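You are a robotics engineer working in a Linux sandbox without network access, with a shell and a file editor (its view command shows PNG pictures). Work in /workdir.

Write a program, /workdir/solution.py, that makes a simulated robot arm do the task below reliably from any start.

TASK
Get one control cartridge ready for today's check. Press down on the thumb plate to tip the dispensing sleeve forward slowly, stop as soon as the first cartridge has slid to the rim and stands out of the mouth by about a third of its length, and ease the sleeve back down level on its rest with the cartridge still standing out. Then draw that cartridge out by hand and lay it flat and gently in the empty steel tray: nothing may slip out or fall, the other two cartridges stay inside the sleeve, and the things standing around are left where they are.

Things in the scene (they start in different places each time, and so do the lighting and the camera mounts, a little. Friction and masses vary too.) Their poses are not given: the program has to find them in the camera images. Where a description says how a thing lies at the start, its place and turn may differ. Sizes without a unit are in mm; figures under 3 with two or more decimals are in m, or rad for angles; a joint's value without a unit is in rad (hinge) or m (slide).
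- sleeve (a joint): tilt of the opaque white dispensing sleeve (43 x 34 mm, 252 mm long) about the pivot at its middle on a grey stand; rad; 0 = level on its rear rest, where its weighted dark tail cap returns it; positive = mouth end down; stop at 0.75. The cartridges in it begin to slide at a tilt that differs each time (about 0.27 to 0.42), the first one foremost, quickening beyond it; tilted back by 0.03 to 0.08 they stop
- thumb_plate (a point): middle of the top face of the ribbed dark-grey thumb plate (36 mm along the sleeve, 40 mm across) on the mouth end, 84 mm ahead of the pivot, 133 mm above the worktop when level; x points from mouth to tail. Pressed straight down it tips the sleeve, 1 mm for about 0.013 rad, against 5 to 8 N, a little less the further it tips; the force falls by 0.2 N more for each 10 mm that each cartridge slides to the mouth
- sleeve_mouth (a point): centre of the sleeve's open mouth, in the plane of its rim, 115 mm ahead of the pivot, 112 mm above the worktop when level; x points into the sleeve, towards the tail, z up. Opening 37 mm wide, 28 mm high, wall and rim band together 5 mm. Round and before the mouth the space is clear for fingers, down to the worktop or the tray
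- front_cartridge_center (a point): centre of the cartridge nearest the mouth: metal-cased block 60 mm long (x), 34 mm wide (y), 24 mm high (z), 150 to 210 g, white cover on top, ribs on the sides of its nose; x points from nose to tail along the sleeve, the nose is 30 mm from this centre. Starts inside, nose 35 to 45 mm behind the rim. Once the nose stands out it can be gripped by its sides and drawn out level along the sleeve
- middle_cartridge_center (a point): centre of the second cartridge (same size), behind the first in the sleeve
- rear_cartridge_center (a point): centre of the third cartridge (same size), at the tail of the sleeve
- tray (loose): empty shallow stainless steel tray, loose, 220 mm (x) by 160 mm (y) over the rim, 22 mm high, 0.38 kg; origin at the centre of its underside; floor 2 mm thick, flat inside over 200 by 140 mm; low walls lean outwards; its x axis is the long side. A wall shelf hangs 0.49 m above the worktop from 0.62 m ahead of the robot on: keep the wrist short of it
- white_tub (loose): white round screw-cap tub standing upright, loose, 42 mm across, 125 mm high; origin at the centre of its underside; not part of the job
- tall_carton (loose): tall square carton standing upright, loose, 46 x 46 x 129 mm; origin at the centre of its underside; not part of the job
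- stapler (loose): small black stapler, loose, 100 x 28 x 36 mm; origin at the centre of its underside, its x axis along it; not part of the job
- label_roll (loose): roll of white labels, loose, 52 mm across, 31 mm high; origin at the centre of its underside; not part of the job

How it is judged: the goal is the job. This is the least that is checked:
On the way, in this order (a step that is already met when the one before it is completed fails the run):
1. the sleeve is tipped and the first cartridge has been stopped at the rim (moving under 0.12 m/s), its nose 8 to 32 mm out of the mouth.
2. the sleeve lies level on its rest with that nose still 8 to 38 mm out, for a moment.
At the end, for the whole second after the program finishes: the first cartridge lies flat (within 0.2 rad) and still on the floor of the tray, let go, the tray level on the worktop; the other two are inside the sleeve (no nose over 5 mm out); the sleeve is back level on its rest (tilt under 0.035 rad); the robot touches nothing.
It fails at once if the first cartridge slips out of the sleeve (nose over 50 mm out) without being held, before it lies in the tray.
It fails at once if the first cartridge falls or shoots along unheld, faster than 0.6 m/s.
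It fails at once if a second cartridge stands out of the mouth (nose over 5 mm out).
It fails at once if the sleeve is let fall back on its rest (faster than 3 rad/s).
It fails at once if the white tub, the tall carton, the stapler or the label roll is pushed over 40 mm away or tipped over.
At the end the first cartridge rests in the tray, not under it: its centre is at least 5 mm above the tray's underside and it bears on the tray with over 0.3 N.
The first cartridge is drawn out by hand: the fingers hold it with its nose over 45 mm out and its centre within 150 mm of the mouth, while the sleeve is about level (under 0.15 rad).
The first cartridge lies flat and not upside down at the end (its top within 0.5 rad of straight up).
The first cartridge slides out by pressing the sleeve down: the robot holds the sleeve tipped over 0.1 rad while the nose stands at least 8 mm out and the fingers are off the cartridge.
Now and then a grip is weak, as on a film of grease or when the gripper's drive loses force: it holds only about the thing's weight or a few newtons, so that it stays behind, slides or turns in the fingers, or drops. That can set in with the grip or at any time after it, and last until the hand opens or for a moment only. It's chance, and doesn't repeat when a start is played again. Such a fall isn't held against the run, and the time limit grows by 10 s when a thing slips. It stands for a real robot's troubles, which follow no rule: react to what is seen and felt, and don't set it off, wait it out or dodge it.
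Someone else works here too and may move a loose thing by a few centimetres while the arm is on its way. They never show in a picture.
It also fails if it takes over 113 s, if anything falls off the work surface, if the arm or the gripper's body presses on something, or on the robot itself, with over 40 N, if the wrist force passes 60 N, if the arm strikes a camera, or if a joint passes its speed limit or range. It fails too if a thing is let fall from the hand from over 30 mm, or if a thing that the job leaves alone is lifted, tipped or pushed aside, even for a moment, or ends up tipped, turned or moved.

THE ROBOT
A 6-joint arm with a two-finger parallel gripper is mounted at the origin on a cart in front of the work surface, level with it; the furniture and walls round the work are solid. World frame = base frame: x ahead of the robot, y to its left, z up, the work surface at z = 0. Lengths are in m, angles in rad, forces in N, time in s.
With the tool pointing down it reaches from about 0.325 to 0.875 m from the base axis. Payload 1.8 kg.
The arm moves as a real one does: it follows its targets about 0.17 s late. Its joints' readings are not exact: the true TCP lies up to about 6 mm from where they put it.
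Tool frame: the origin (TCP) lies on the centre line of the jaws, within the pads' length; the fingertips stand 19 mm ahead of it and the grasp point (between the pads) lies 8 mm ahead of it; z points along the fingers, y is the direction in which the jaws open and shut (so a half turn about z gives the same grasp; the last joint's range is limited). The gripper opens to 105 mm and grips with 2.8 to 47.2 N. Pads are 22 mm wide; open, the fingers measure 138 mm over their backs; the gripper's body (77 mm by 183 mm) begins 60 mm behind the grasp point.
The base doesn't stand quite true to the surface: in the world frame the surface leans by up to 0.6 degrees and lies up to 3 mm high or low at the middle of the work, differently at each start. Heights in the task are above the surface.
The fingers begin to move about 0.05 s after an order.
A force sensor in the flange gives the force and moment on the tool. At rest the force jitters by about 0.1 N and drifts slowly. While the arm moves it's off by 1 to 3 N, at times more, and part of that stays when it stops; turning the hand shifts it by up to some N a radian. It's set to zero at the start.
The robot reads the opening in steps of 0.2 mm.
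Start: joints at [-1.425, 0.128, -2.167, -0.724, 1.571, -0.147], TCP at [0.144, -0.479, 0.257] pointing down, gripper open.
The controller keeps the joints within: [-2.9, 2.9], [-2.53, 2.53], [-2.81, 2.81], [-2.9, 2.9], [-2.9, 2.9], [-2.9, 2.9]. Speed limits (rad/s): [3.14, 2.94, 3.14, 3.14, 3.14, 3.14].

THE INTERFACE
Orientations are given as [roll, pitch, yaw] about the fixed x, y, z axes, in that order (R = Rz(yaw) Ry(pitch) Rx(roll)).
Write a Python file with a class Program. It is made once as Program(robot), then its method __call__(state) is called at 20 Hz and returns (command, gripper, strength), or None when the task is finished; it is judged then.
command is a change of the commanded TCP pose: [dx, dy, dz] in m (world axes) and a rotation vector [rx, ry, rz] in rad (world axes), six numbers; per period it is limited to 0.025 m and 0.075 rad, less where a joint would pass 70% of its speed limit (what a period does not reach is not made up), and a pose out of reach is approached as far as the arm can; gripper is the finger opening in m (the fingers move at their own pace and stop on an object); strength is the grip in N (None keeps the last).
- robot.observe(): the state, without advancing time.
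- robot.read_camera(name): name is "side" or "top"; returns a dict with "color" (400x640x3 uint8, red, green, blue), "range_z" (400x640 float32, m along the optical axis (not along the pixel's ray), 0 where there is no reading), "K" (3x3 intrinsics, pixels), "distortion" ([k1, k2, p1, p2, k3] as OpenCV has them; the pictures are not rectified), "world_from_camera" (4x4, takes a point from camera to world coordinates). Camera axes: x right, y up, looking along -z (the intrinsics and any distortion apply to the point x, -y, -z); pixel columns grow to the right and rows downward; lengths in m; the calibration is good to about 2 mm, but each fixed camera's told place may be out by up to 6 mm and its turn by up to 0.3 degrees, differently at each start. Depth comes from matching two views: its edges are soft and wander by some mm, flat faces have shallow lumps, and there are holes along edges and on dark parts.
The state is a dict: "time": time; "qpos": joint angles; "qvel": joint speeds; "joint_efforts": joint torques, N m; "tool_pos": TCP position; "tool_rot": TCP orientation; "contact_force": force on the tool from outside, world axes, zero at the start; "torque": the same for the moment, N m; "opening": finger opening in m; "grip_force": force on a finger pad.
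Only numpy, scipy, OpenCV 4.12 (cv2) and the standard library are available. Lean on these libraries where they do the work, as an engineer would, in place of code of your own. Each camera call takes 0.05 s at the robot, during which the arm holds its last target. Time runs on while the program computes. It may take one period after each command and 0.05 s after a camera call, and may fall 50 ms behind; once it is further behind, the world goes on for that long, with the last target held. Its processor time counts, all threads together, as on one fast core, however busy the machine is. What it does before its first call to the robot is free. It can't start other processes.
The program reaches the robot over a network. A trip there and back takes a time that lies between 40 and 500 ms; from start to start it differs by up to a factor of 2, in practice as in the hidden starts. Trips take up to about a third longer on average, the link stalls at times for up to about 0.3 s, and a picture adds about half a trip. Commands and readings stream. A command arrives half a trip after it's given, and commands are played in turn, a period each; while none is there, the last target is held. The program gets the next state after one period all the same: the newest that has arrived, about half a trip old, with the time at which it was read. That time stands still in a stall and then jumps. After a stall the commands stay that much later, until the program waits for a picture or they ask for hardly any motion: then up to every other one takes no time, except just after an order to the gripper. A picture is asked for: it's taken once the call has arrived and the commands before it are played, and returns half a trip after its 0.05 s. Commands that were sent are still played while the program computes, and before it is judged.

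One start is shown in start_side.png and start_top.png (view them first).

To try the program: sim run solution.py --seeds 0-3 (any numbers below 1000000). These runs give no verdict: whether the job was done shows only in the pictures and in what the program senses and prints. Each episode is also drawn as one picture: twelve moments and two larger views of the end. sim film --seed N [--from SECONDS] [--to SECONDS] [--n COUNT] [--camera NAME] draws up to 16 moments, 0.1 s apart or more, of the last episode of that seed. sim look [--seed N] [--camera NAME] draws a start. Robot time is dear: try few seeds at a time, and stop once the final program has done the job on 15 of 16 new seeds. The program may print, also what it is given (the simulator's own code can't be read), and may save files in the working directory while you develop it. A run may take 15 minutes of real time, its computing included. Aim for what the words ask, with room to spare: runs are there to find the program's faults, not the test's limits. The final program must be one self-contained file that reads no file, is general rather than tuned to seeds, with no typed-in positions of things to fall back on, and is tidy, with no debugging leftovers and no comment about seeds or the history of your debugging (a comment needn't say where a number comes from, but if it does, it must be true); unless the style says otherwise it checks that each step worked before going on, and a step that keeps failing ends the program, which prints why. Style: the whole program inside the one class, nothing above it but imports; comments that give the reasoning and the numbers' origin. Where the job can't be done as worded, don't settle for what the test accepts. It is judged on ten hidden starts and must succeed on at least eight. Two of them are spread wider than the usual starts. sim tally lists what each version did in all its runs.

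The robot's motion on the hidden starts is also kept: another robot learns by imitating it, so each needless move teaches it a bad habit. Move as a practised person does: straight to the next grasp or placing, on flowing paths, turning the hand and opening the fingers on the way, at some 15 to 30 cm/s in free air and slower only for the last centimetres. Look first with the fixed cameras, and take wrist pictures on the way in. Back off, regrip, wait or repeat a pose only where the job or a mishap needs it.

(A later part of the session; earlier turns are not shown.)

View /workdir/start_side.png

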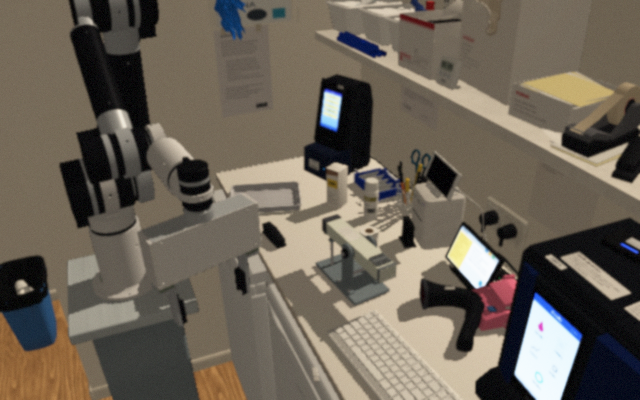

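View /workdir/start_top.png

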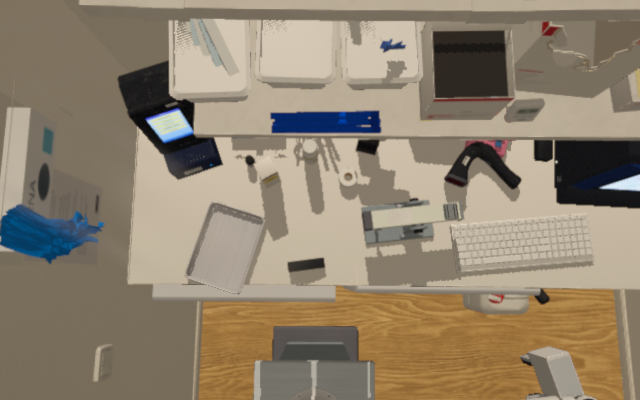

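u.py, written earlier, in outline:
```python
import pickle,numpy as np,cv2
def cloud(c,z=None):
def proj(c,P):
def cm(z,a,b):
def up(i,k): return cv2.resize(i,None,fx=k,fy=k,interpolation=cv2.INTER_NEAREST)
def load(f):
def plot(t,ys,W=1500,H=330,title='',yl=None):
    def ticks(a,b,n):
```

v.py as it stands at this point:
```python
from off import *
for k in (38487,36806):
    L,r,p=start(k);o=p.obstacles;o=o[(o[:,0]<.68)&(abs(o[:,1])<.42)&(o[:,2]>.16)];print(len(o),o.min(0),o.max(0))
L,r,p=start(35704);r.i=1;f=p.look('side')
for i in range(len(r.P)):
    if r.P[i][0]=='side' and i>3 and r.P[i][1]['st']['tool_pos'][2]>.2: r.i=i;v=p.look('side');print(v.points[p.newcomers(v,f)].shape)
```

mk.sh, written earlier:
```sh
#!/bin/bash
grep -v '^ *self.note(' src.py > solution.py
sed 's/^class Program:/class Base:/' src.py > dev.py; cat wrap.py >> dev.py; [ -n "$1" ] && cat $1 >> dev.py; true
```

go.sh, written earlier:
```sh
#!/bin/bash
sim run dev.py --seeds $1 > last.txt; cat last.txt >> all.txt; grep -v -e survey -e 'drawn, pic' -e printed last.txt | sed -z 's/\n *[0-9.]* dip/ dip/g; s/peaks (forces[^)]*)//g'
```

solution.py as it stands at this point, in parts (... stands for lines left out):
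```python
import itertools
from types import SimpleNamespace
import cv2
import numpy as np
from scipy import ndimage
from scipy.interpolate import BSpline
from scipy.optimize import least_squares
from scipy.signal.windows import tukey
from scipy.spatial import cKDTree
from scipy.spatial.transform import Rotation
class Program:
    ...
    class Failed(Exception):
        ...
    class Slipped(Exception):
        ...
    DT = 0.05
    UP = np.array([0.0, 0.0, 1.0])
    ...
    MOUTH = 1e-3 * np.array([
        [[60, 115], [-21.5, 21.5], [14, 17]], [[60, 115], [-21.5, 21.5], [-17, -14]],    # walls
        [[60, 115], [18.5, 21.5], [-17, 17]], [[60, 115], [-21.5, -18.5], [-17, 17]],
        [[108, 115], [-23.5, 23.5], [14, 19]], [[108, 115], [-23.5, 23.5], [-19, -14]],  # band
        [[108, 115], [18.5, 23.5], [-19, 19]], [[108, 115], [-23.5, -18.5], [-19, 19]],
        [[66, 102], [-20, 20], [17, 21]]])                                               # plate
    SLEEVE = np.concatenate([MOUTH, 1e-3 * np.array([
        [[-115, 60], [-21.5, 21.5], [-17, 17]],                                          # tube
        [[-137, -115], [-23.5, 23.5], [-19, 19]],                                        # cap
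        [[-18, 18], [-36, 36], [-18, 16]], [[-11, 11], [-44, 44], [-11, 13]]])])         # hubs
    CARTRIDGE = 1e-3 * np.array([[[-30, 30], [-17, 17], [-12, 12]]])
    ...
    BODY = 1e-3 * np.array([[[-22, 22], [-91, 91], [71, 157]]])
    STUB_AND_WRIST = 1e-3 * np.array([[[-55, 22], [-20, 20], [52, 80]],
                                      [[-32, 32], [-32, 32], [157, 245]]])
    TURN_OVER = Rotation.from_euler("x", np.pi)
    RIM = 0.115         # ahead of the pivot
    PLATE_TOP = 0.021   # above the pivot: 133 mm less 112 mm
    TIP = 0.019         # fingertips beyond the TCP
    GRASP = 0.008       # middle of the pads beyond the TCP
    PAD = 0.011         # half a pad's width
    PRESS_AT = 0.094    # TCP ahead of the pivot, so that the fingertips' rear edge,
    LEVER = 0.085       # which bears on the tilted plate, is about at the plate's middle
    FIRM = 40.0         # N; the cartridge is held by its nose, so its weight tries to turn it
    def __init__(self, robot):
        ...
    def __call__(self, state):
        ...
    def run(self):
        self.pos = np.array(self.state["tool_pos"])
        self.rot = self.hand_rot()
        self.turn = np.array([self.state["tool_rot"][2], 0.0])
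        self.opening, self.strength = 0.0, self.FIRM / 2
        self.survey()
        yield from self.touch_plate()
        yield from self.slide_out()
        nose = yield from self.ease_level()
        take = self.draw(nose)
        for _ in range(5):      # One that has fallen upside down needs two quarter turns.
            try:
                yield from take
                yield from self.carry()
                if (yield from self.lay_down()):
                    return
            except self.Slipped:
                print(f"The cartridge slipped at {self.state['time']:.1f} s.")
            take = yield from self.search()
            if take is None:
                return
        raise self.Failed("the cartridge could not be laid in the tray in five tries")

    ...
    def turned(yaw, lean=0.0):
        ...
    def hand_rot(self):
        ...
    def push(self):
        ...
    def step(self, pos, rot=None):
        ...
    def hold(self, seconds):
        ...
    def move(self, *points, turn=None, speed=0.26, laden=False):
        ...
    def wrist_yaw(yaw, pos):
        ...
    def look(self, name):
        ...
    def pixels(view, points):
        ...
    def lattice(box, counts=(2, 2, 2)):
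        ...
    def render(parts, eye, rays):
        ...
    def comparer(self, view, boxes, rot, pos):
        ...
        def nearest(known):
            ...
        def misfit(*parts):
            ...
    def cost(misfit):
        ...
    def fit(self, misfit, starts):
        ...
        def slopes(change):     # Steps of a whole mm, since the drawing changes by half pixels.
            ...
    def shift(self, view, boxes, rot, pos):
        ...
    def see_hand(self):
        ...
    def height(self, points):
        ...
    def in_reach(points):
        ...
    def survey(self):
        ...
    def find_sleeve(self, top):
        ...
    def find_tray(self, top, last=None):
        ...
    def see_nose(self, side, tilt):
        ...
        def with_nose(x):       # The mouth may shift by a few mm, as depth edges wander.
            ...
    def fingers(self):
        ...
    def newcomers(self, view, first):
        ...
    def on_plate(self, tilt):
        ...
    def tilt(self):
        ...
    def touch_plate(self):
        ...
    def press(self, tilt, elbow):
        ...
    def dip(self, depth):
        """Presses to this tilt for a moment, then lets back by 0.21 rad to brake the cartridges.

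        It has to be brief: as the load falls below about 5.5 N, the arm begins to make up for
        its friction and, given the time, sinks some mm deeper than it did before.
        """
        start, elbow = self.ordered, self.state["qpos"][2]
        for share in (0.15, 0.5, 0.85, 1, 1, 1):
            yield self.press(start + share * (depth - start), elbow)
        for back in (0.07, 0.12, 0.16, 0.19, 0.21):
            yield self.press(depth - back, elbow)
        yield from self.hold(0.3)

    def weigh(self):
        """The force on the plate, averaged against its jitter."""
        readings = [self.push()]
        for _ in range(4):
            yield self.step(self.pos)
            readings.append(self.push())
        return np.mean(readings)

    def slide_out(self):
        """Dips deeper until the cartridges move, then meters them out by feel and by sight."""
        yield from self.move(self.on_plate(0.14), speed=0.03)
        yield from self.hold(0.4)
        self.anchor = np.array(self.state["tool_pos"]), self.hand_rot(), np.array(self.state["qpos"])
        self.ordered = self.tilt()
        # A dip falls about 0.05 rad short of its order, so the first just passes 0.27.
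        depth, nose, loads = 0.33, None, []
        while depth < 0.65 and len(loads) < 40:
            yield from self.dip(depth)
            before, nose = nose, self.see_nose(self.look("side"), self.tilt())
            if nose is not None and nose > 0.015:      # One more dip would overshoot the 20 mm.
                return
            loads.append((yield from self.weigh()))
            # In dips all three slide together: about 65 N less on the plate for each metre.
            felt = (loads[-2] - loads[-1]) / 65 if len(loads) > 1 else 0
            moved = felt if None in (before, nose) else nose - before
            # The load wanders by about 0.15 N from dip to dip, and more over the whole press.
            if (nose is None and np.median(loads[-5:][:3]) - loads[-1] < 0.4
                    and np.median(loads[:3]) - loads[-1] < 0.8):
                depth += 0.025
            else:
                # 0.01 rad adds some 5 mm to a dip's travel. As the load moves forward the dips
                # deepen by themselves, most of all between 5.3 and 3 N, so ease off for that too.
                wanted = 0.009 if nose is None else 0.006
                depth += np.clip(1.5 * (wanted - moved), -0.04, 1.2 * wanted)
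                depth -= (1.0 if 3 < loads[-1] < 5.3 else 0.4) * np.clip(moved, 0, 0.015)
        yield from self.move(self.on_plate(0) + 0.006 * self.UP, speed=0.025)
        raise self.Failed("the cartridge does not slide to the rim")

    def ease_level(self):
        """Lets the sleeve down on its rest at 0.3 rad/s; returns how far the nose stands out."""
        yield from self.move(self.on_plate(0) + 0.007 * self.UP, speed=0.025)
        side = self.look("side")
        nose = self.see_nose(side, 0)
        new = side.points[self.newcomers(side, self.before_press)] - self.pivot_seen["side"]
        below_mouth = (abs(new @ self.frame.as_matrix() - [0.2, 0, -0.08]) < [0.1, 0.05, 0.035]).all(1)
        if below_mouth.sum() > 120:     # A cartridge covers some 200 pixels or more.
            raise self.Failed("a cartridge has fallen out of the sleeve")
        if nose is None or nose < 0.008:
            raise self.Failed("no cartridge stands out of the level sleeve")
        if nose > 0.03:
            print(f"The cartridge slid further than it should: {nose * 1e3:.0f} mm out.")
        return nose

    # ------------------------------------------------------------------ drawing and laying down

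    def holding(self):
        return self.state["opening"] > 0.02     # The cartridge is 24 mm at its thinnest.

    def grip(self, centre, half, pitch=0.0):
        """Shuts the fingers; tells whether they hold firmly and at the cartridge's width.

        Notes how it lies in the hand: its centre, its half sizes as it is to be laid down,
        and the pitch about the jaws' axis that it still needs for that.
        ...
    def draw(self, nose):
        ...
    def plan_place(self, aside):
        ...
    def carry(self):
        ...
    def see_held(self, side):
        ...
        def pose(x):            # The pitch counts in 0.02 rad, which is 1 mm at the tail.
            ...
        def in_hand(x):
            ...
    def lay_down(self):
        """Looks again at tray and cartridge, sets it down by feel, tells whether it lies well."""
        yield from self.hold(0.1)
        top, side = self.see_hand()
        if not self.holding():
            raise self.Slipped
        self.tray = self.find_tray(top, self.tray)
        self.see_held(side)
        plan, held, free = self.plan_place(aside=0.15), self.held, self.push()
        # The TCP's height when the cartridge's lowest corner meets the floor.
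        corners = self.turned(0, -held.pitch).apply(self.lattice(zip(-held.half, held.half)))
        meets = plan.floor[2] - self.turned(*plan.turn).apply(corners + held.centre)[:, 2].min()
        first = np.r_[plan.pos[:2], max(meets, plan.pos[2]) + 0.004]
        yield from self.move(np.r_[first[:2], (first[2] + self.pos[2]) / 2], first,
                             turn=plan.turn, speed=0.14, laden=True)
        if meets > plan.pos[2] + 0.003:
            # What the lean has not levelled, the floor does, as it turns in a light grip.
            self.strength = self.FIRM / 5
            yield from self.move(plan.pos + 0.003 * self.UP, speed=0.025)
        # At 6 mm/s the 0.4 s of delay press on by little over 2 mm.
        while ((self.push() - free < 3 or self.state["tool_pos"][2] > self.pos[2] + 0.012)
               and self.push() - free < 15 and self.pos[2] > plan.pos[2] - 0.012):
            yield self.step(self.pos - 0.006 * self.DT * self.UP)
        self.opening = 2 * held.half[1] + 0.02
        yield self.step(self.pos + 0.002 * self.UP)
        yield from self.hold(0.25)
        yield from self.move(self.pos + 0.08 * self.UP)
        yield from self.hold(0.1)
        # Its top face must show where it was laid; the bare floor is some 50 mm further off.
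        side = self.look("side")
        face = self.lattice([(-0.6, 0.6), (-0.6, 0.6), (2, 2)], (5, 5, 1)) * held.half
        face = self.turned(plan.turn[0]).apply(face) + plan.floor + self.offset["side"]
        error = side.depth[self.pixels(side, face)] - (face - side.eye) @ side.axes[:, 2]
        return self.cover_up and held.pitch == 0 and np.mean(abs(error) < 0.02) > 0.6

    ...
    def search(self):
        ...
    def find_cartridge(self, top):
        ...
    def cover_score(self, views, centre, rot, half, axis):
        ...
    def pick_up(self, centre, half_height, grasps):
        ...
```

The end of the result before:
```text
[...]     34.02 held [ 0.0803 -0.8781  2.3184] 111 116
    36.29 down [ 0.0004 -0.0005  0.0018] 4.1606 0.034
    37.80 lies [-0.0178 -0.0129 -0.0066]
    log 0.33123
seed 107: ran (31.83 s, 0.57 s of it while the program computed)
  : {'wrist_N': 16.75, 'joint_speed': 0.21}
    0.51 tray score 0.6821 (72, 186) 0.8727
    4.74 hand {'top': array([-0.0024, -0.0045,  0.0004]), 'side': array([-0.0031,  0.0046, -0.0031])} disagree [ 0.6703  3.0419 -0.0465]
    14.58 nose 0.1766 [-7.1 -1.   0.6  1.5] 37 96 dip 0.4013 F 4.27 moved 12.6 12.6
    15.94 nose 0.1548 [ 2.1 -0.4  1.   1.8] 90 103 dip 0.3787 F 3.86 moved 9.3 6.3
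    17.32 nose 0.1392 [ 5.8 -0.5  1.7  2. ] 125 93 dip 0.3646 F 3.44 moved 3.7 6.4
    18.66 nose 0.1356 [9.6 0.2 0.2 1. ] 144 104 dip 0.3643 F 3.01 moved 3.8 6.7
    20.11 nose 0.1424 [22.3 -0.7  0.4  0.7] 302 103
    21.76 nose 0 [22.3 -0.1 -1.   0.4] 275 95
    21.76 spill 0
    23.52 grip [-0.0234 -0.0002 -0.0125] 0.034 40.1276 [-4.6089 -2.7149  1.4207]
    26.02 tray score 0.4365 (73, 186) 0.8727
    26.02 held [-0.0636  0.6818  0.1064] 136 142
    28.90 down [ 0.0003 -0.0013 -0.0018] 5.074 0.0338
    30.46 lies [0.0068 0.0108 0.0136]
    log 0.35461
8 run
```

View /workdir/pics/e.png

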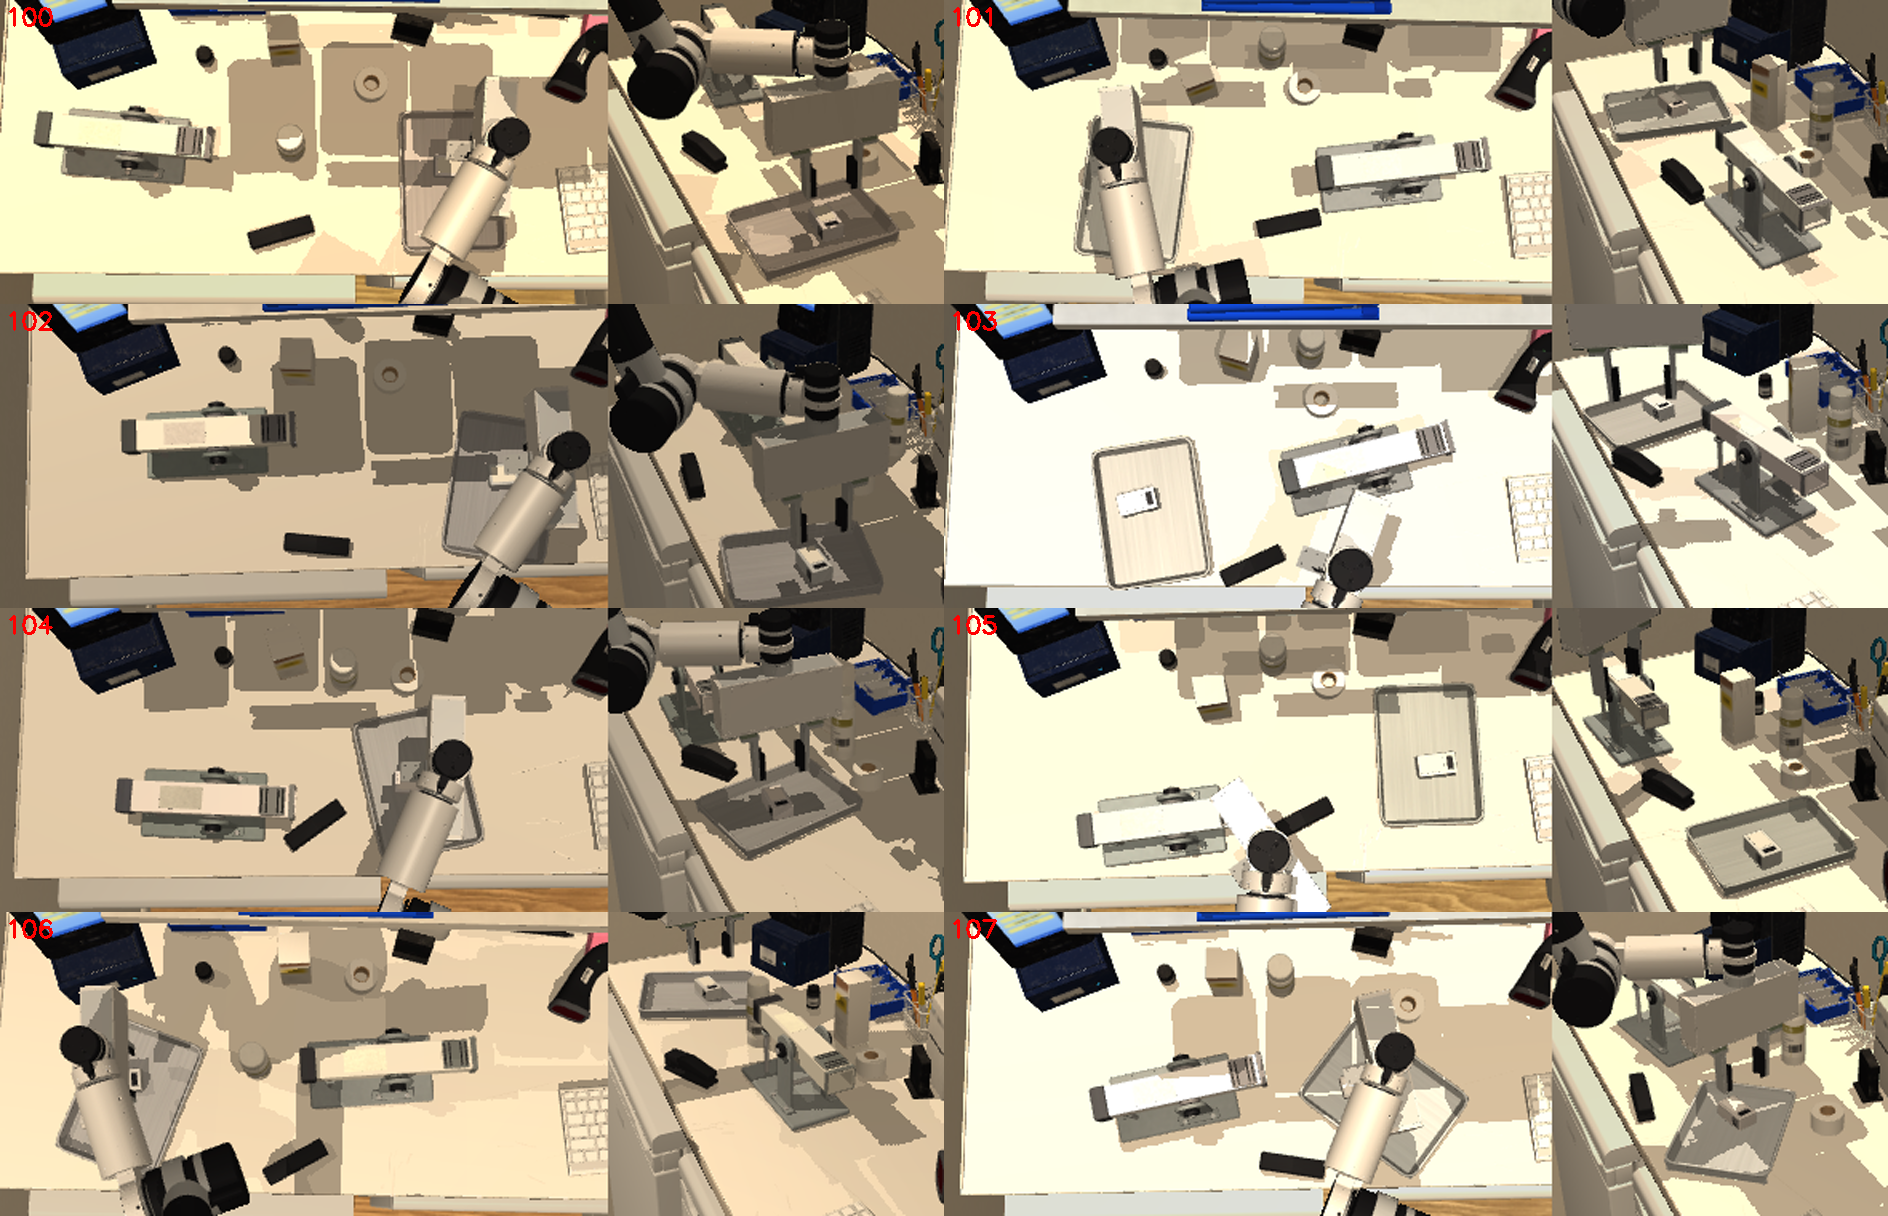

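```bash
cd /workdir; sed -z 's/\n *[0-9.]* dip/ dip/g' last.txt | grep -A11 -e '^seed 105: ' | grep nose; cat > v.py <<'E'
from u import *
for k in (36689,37927):
    L=load(k);I=[i for i,x in enumerate(L) if x[0]=='note' and x[1][1]=='dip']
    for j in (-2,-1):
        S=[v for m,v in L[I[j]:] if m=='st'][:18];t=np.array([s['time'] for s in S])
        print(k,np.diff(t).round(2));print((np.array([s['tool_pos'][2] for s in S])*1e3).round(1))
import glob
G=[];P=[]
for f in glob.glob('data/r_*.00'):
    L=load(f.split('.')[1]);I=[i for i,x in enumerate(L) if x[0]=='note' and x[1][1]=='dip']
    for i in I:
        t=np.array([v['time'] for m,v in L[i:] if m=='st'][:18]);G+=list(np.diff(t))
G=np.array(G);print(len(G)*.05,[(x,int((G>x).sum())) for x in(.09,.12,.15,.2,.25,.3)])
E
python3 v.py
```

```text
    7.80 nose 0.1164 [-20.8   1.3   2.7  -0.7] 2 89 dip 0.33 F 6.22 moved 0.0 0.0
    9.18 nose 0.1318 [-19.7   0.7   2.9  -0.6] 3 89 dip 0.355 F 6.4 moved -2.8 -2.8
    10.61 nose 0.1509 [-20.8   0.2   2.9  -1.7] 3 83 dip 0.38 F 6.04 moved 5.6 5.6
    12.07 nose 0.1798 [39.9  0.7  0.8 -2.1] 569 100
    13.98 nose 0 [43.5  0.9  2.3 -2.7] 544 113
36689 [0.05 0.06 0.05 0.05 0.04 0.05 0.01 0.04 0.1  0.06 0.02 0.03 0.1  0.05 0.04 0.05 0.04]
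[141.7 141.7 141.7 141.7 141.7 141.7 141.7 141.7 140.9 133.9 128.6 127.2 125.1 125.1 127.1 129.6 133.  135.7]
36689 [0.06 0.05 0.06 0.06 0.05 0.01 0.04 0.02 0.   0.   0.   0.28 0.04 0.05 0.03 0.07 0.05]
[140.  140.  140.  140.  140.  140.  140.  140.  139.8 139.8 139.8 139.8 121.6 121.  120.7 120.7 121.  122.6]
37927 [0.04 0.05 0.07 0.06 0.05 0.05 0.05 0.05 0.01 0.05 0.05 0.09 0.04 0.05 0.04 0.05 0.01]
[135.5 135.5 135.5 135.5 135.5 135.5 135.5 135.5 135.3 135.2 133.2 129.5 122.4 120.5 120.5 120.9 122.8 123.1]
37927 [0.09 0.05 0.05 0.04 0.05 0.05 0.05 0.07 0.05 0.03 0.04 0.05 0.06 0.05 0.07 0.04 0.03]
[134.5 134.5 134.5 134.4 134.4 134.4 134.4 134.4 134.4 132.9 131.  127.7 123.3 119.3 117.5 117.2 118.  119.1]
134.3 [(0.09, 87), (0.12, 20), (0.15, 12), (0.2, 4), (0.25, 2), (0.3, 0)]
```

```bash
cd /workdir; export OMP_NUM_THREADS=1; sed -i "s/N=1200/N=5000/; s/over38 %/over47 %/; s/(f>38)/(f>47)/" mc.py
python3 mc.py "[dict(dict(L=.085,nq=4,ns=2,rate=0,inc=.025,w0=9,w1=6,gain=1.5,up=1.2,acc=15,ffl=1,mx=.015,f2=3,ff=.4,det=.4),**d) for d in [{},dict(ns=3),dict(ns=3,inc=.02),dict(ns=4,inc=.02),dict(ns=4,inc=.02,w0=7,w1=5,up=1),dict(ns=3,inc=.02,w0=7,w1=5),dict(ns=3,inc=.02,up=.8),dict(ns=3,nq=5,inc=.02,up=.8),dict(ns=4,nq=3,inc=.02,up=.8),dict(ns=3,inc=.02,up=.8,lift=[.12,.17,.2,.21]),dict(ns=4,inc=.02,up=.8,lift=[.12,.17,.2,.21]),dict(ns=3,inc=.02,up=.8,lift=[.09,.14,.18,.22,.25])]]" | sed "s/'L.*'det': 0.4//"
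```

```text
over47 0.023 over32 0.059 stuck 0.000 dips 12.7 max 26 mean 17.9 {}
over47 0.015 over32 0.045 stuck 0.000 dips 11.5 max 25 mean 18.0 {}
over47 0.016 over32 0.047 stuck 0.000 dips 12.6 max 23 mean 18.1 {}
over47 0.024 over32 0.078 stuck 0.000 dips 11.7 max 23 mean 18.7 {}
over47 0.017 over32 0.069 stuck 0.000 dips 13.7 max 29 mean 18.0 {}
over47 0.014 over32 0.046 stuck 0.000 dips 14.4 max 28 mean 17.6 {}
over47 0.015 over32 0.046 stuck 0.000 dips 13.3 max 28 mean 17.9 {}
over47 0.019 over32 0.066 stuck 0.000 dips 12.6 max 26 mean 18.5 {}
over47 0.012 over32 0.052 stuck 0.000 dips 12.9 max 28 mean 17.9 {}
over47 0.021 over32 0.066 stuck 0.000 dips 13.1 max 28 mean 18.3 {, 'lift': [0.12, 0.17, 0.2, 0.21]}
over47 0.045 over32 0.158 stuck 0.000 dips 12.1 max 26 mean 19.5 {, 'lift': [0.12, 0.17, 0.2, 0.21]}
over47 0.018 over32 0.054 stuck 0.000 dips 13.4 max 29 mean 17.9 {, 'lift': [0.09, 0.14, 0.18, 0.22, 0.25]}
```

```bash
cd /workdir; python3 - <<'E'
s=open('src.py').read()
def r(a,b):
    global s
    assert a in s,a
    s=s.replace(a,b)
r("(0.15, 0.5, 0.85, 1, 1, 1)","(0.15, 0.5, 0.85, 1, 1, 1, 1)")
r("depth += 0.025","depth += 0.02")
r('''        yield from self.slide_out()
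        nose = yield from self.ease_level()
''','''        nose = yield from self.dispense()
''')
r('''    def slide_out(self):
        """Dips deeper until the cartridges move, then meters them out by feel and by sight."""''','''    def dispense(self):
        """Leaves the sleeve level with the nose out by about a third; returns by how much."""
        # To move them a dip has to be ordered some 0.07 rad beyond the tilt at which they slide.
        depth = 0.335
        for _ in range(3):
            depth = yield from self.slide_out(depth)
            nose = yield from self.ease_level()
            if nose < 0.03:
                return nose
            # A stall of the link at the bottom of a dip does this. Half out, it would droop.
            print(f"The cartridge slid too far, {nose * 1e3:.0f} mm out: pushing it back.")
            yield from self.push_back(nose)
            depth -= 0.05
        raise self.Failed("the cartridge keeps sliding too far")

    def slide_out(self, depth):
        """Dips deeper until the cartridges move, then meters them out; returns the last depth."""''')
r('''        # A dip falls about 0.05 rad short of its order, so the first just passes 0.27.
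        depth, nose, loads = 0.33, None, []''','''        nose, loads = None, []''')
r('''nose > 0.015:      # One more dip would overshoot the 20 mm.
                return
''','''nose > 0.015:   # Another dip would take it past 20 mm.
                return depth
''')
r('''        if nose > 0.03:
            print(f"The cartridge slid further than it should: {nose * 1e3:.0f} mm out.")
        return nose
''','''        return nose

    def push_back(self, nose):
        """Pushes the nose in to 5 mm with the shut fingers and goes back to the plate."""
        def at(out, up):
            return self.pivot + self.frame.apply([self.RIM + self.PAD + out, 0, self.TIP + up])

        clear = nose + 0.012
        yield from self.move(at(clear, 0.03), at(clear, 0.01), at(clear, -0.014), speed=0.12)
        yield from self.move(at(0.005, -0.014), speed=0.04)
        yield from self.move(at(0.015, 0.01), at(0.005, 0.04), self.on_plate(0) + 0.007 * self.UP, speed=0.12)
''')
r('''        self.opening = 2 * held.half[1] + 0.02
''','''        floor = plan.floor + self.state["tool_pos"] - plan.pos
        self.opening = 2 * held.half[1] + 0.02
''')
r("apply(face) + plan.floor +","apply(face) + floor +")
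r("np.mean(abs(error) < 0.02) > 0.6","np.mean(abs(error) < 0.025) > 0.6")
r("side.points[self.newcomers(side, self.before_press)]","side.points[self.newcomers(side, self.before_press)]")
open('src.py','w').write(s)
E
./mk.sh; sed -i 's/nose is not None and nose > 0.015:/nose is not None and nose > (.015 if hasattr(self,"pb") else .031):/; s/        clear = nose + 0.012/        self.pb=1;clear = nose + 0.012/' dev.py; ./go.sh 105,107,103 | grep -v -e ' plan ' -e touch -e tray.sc -e ' hand {'
```

```text
seed 105: ran (32.55 s, 0.53 s of it while the program computed)
  : {'wrist_N': 9.56, 'joint_speed': 0.23}
    7.80 nose 0.1199 [-17.1   1.2   2.1  -0.7] 4 93 dip 0.335 F 6.15 moved 0.0 0.0
    9.27 nose 0.1313 [-16.7   0.7   1.5  -0.9] 7 75 dip 0.355 F 5.89 moved 4.0 4.0
    10.75 nose 0.1411 [-14.2   0.7   1.4  -0.1] 19 81 dip 0.375 F 5.35 moved 8.2 8.2
    12.15 nose 0.1395 [-17.8   1.1   0.6  -2. ] 10 89 dip 0.3728 F 5.19 moved 2.4 2.4
    13.58 nose 0.1432 [-15.8   0.2   1.9  -1.8] 13 87 dip 0.3802 F 5.01 moved 2.8 2.8
    15.01 nose 0.1507 [-13.7   0.6   1.2  -1.3] 24 87 dip 0.3868 F 4.76 moved 4.0 4.0
    16.46 nose 0.1597 [-0.5  0.9  1.  -1. ] 113 88 dip 0.3904 F 4.37 moved 5.9 5.9
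    17.84 nose 0.156 [-10.8   0.8   0.9  -1.2] 30 73 dip 0.3847 F 4.2 moved -10.3 2.7
    19.29 nose 0.1628 [15.1  0.6  1.4  0. ] 248 83 dip 0.3919 F 2.59 moved 25.9 24.7
    20.77 nose 0.1233 [-15.8   1.7   2.6  -1.6] 16 70 dip 0.356 F 3.72 moved -17.4 -17.4
    22.21 nose 0.1479 [-4.   1.9  1.8 -0.5] 90 82 dip 0.3668 F 3.96 moved -3.6 -3.6
    23.64 nose 0.1443 [18.1  1.2  2.6  0.8] 290 94 dip 0.374 F 3.43 moved 22.1 8.2
    25.15 nose 0.1039 [19.6  0.6  0.6  1.3] 308 83 dip 0.3349 F 3.07 moved 1.5 5.5
    26.57 nose 0.1128 [26.1  1.4  1.5  0.8] 384 89 dip 0.3402 F 3.35 moved 6.5 -4.3
    28.04 nose 0.1027 [27.2  1.2  1.3 -0.3] 403 100 dip 0.3329 F 3.47 moved 1.1 -1.9
    29.41 nose 0.1109 [39.2  0.5  0.8 -0.3] 594 116
    31.09 nose 0 [37.5  0.7  1.7 -3.1] 484 103
    31.09 spill 218
    Stopped at 30.7 s: a cartridge has fallen out of the sleeve.
    log 0.36689
seed 107: ran (53.14 s, 0.62 s of it while the program computed)
  : {'wrist_N': 11.27, 'joint_speed': 0.21}
    7.84 nose 0.1291 [-17.6  -0.4   0.4   1.8] 1 92 dip 0.335 F 6.26 moved 0.0 0.0
    9.24 nose 0.14 [-17.9  -0.1   0.4   1.4] 2 91 dip 0.355 F 6.09 moved 2.7 2.7
    10.62 nose 0.1487 [-14.7  -0.2   0.7   0.9] 3 91 dip 0.375 F 5.32 moved 11.9 11.9
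    12.02 nose 0.1376 [-18.3  -0.3   0.    1.4] 1 93 dip 0.366 F 5.55 moved -3.6 -3.6
    13.42 nose 0.1465 [-17.6  -0.7  -0.7   2.2] 3 96 dip 0.3768 F 5.17 moved 5.9 5.9
    14.83 nose 0.1467 [-10.9  -0.4   0.9   0.4] 17 99 dip 0.3755 F 4.67 moved 7.7 7.7
    16.19 nose 0.1416 [-5.5 -0.6  1.4  0.5] 47 90 dip 0.3699 F 4.17 moved 7.7 7.7
    17.60 nose 0.1355 [4.2 0.5 0.1 1.9] 115 98 dip 0.3597 F 4.04 moved 9.7 2.1
    19.03 nose 0.1156 [ 6.8 -0.2 -0.7  3. ] 125 100 dip 0.3444 F 3.32 moved 2.6 11.0
    20.43 nose 0.1215 [40.  -0.  -0.2 -0.8] 582 103
    22.00 nose 0 [44.8 -0.4  0.9 -2.8] 670 112
    22.00 spill 0
    The cartridge slid too far, 45 mm out: pushing it back.
    29.26 nose 0.0727 [ 5.4 -0.7  1.6  0.6] 118 105 dip 0.2969 F 3.3 moved 0.0 0.0
    30.68 nose 0.0794 [ 7.3 -0.3  0.3  0.7] 137 109 dip 0.3041 F 3.52 moved 2.0 -3.4
    32.03 nose 0.077 [ 4.1 -0.5  0.9  1.1] 119 98 dip 0.3082 F 3.65 moved -3.2 -2.0
    33.38 nose 0.0911 [ 6.2  0.1 -0.8  1.1] 129 95 dip 0.3154 F 3.54 moved 2.1 1.7
    34.84 nose 0.0893 [ 6.  -0.3 -0.8  2.1] 122 97 dip 0.3193 F 3.52 moved -0.2 0.3
    36.24 nose 0.0992 [ 8.5 -0.1  1.1  1.7] 140 106 dip 0.3265 F 3.17 moved 2.5 5.5
    37.62 nose 0.101 [9.7 0.2 0.6 1.8] 145 104 dip 0.3291 F 3.07 moved 1.2 1.5
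    39.01 nose 0.1104 [7.9 0.3 0.9 1.4] 131 99 dip 0.3351 F 3.01 moved -1.8 1.0
    40.41 nose 0.1131 [12.6 -0.   0.3  1.5] 190 98 dip 0.3423 F 3.13 moved 4.7 -1.9
    41.78 nose 0.1159 [23.1 -0.1 -0.5  2.4] 311 93
    43.32 nose 0 [24.5 -0.1 -1.4  0.3] 319 92
    43.32 spill 0
    45.08 grip [-0.0211 -0.0002 -0.0124] 0.034 40.0454 [-2.8794 -1.763   0.9659]
    47.53 held [-0.0413  0.1647  1.3674] 130 136
    50.27 down [ 0.0004 -0.0009 -0.0019] 3.8605 0.034
    51.77 lies [-0.0005  0.0029  0.0118]
    log 0.35461
seed 103: ran (28.09 s, 0.98 s of it while the program computed)
  : {'wrist_N': 9.01, 'joint_speed': 0.18}
    7.26 nose 0.137 [-14.5  -1.    1.6   1.1] 1 100 dip 0.335 F 6.5 moved 0.0 0.0
    8.69 nose 0.1528 [-12.4  -0.7   1.4   1.5] 3 99 dip 0.355 F 6.49 moved 0.2 0.2
    10.09 nose 0.1667 [-13.4  -1.1   1.7   2.4] 1 98 dip 0.375 F 6.1 moved 6.0 6.0
    11.57 nose 0.1858 [-24.3  -1.3   1.5   2.6] 0 108 dip 0.395 F 6.18 moved -1.3 -1.3
    13.06 nose 0.1902 [-10.2  -1.1   2.1   1.3] 5 97 dip 0.415 F 4.78 moved 21.5 21.5
    14.55 nose 0.157 [-11.8  -0.4   0.5   1.2] 5 99 dip 0.3812 F 4.89 moved -1.7 -1.7
    16.04 nose 0.1662 [-9.1 -1.6  1.4  2.1] 12 100 dip 0.392 F 4.62 moved 4.1 4.1
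    17.51 nose 0.1681 [-0.5 -0.7  1.2  1.8] 81 102 dip 0.3952 F 4.1 moved 8.1 8.1
    18.96 nose 0.1543 [-6.  -1.2  1.5 -0.9] 29 223 dip 0.3839 F 3.35 moved -5.5 11.5
    20.43 nose 0.1654 [ 6.8 -1.   1.6  1.3] 153 101 dip 0.3911 F 2.8 moved 12.8 8.4
    21.93 nose 0.1528 [19.9 -0.5  1.2  1.3] 461 112 dip 0.3758 F 2.26 moved 13.1 8.4
    23.38 nose 0.1336 [22.6 -0.3  0.4  1.9] 547 118 dip 0.3598 F 2.15 moved 2.6 1.6
    24.79 nose 0.1393 [36.4 -0.6  0.7 -0.1] 853 139
    26.61 nose 0 [35.8 -0.9  1.  -1.1] 811 154
    26.61 spill 380
    Stopped at 26.2 s: a cartridge has fallen out of the sleeve.
    log 0.35310
3 run
```

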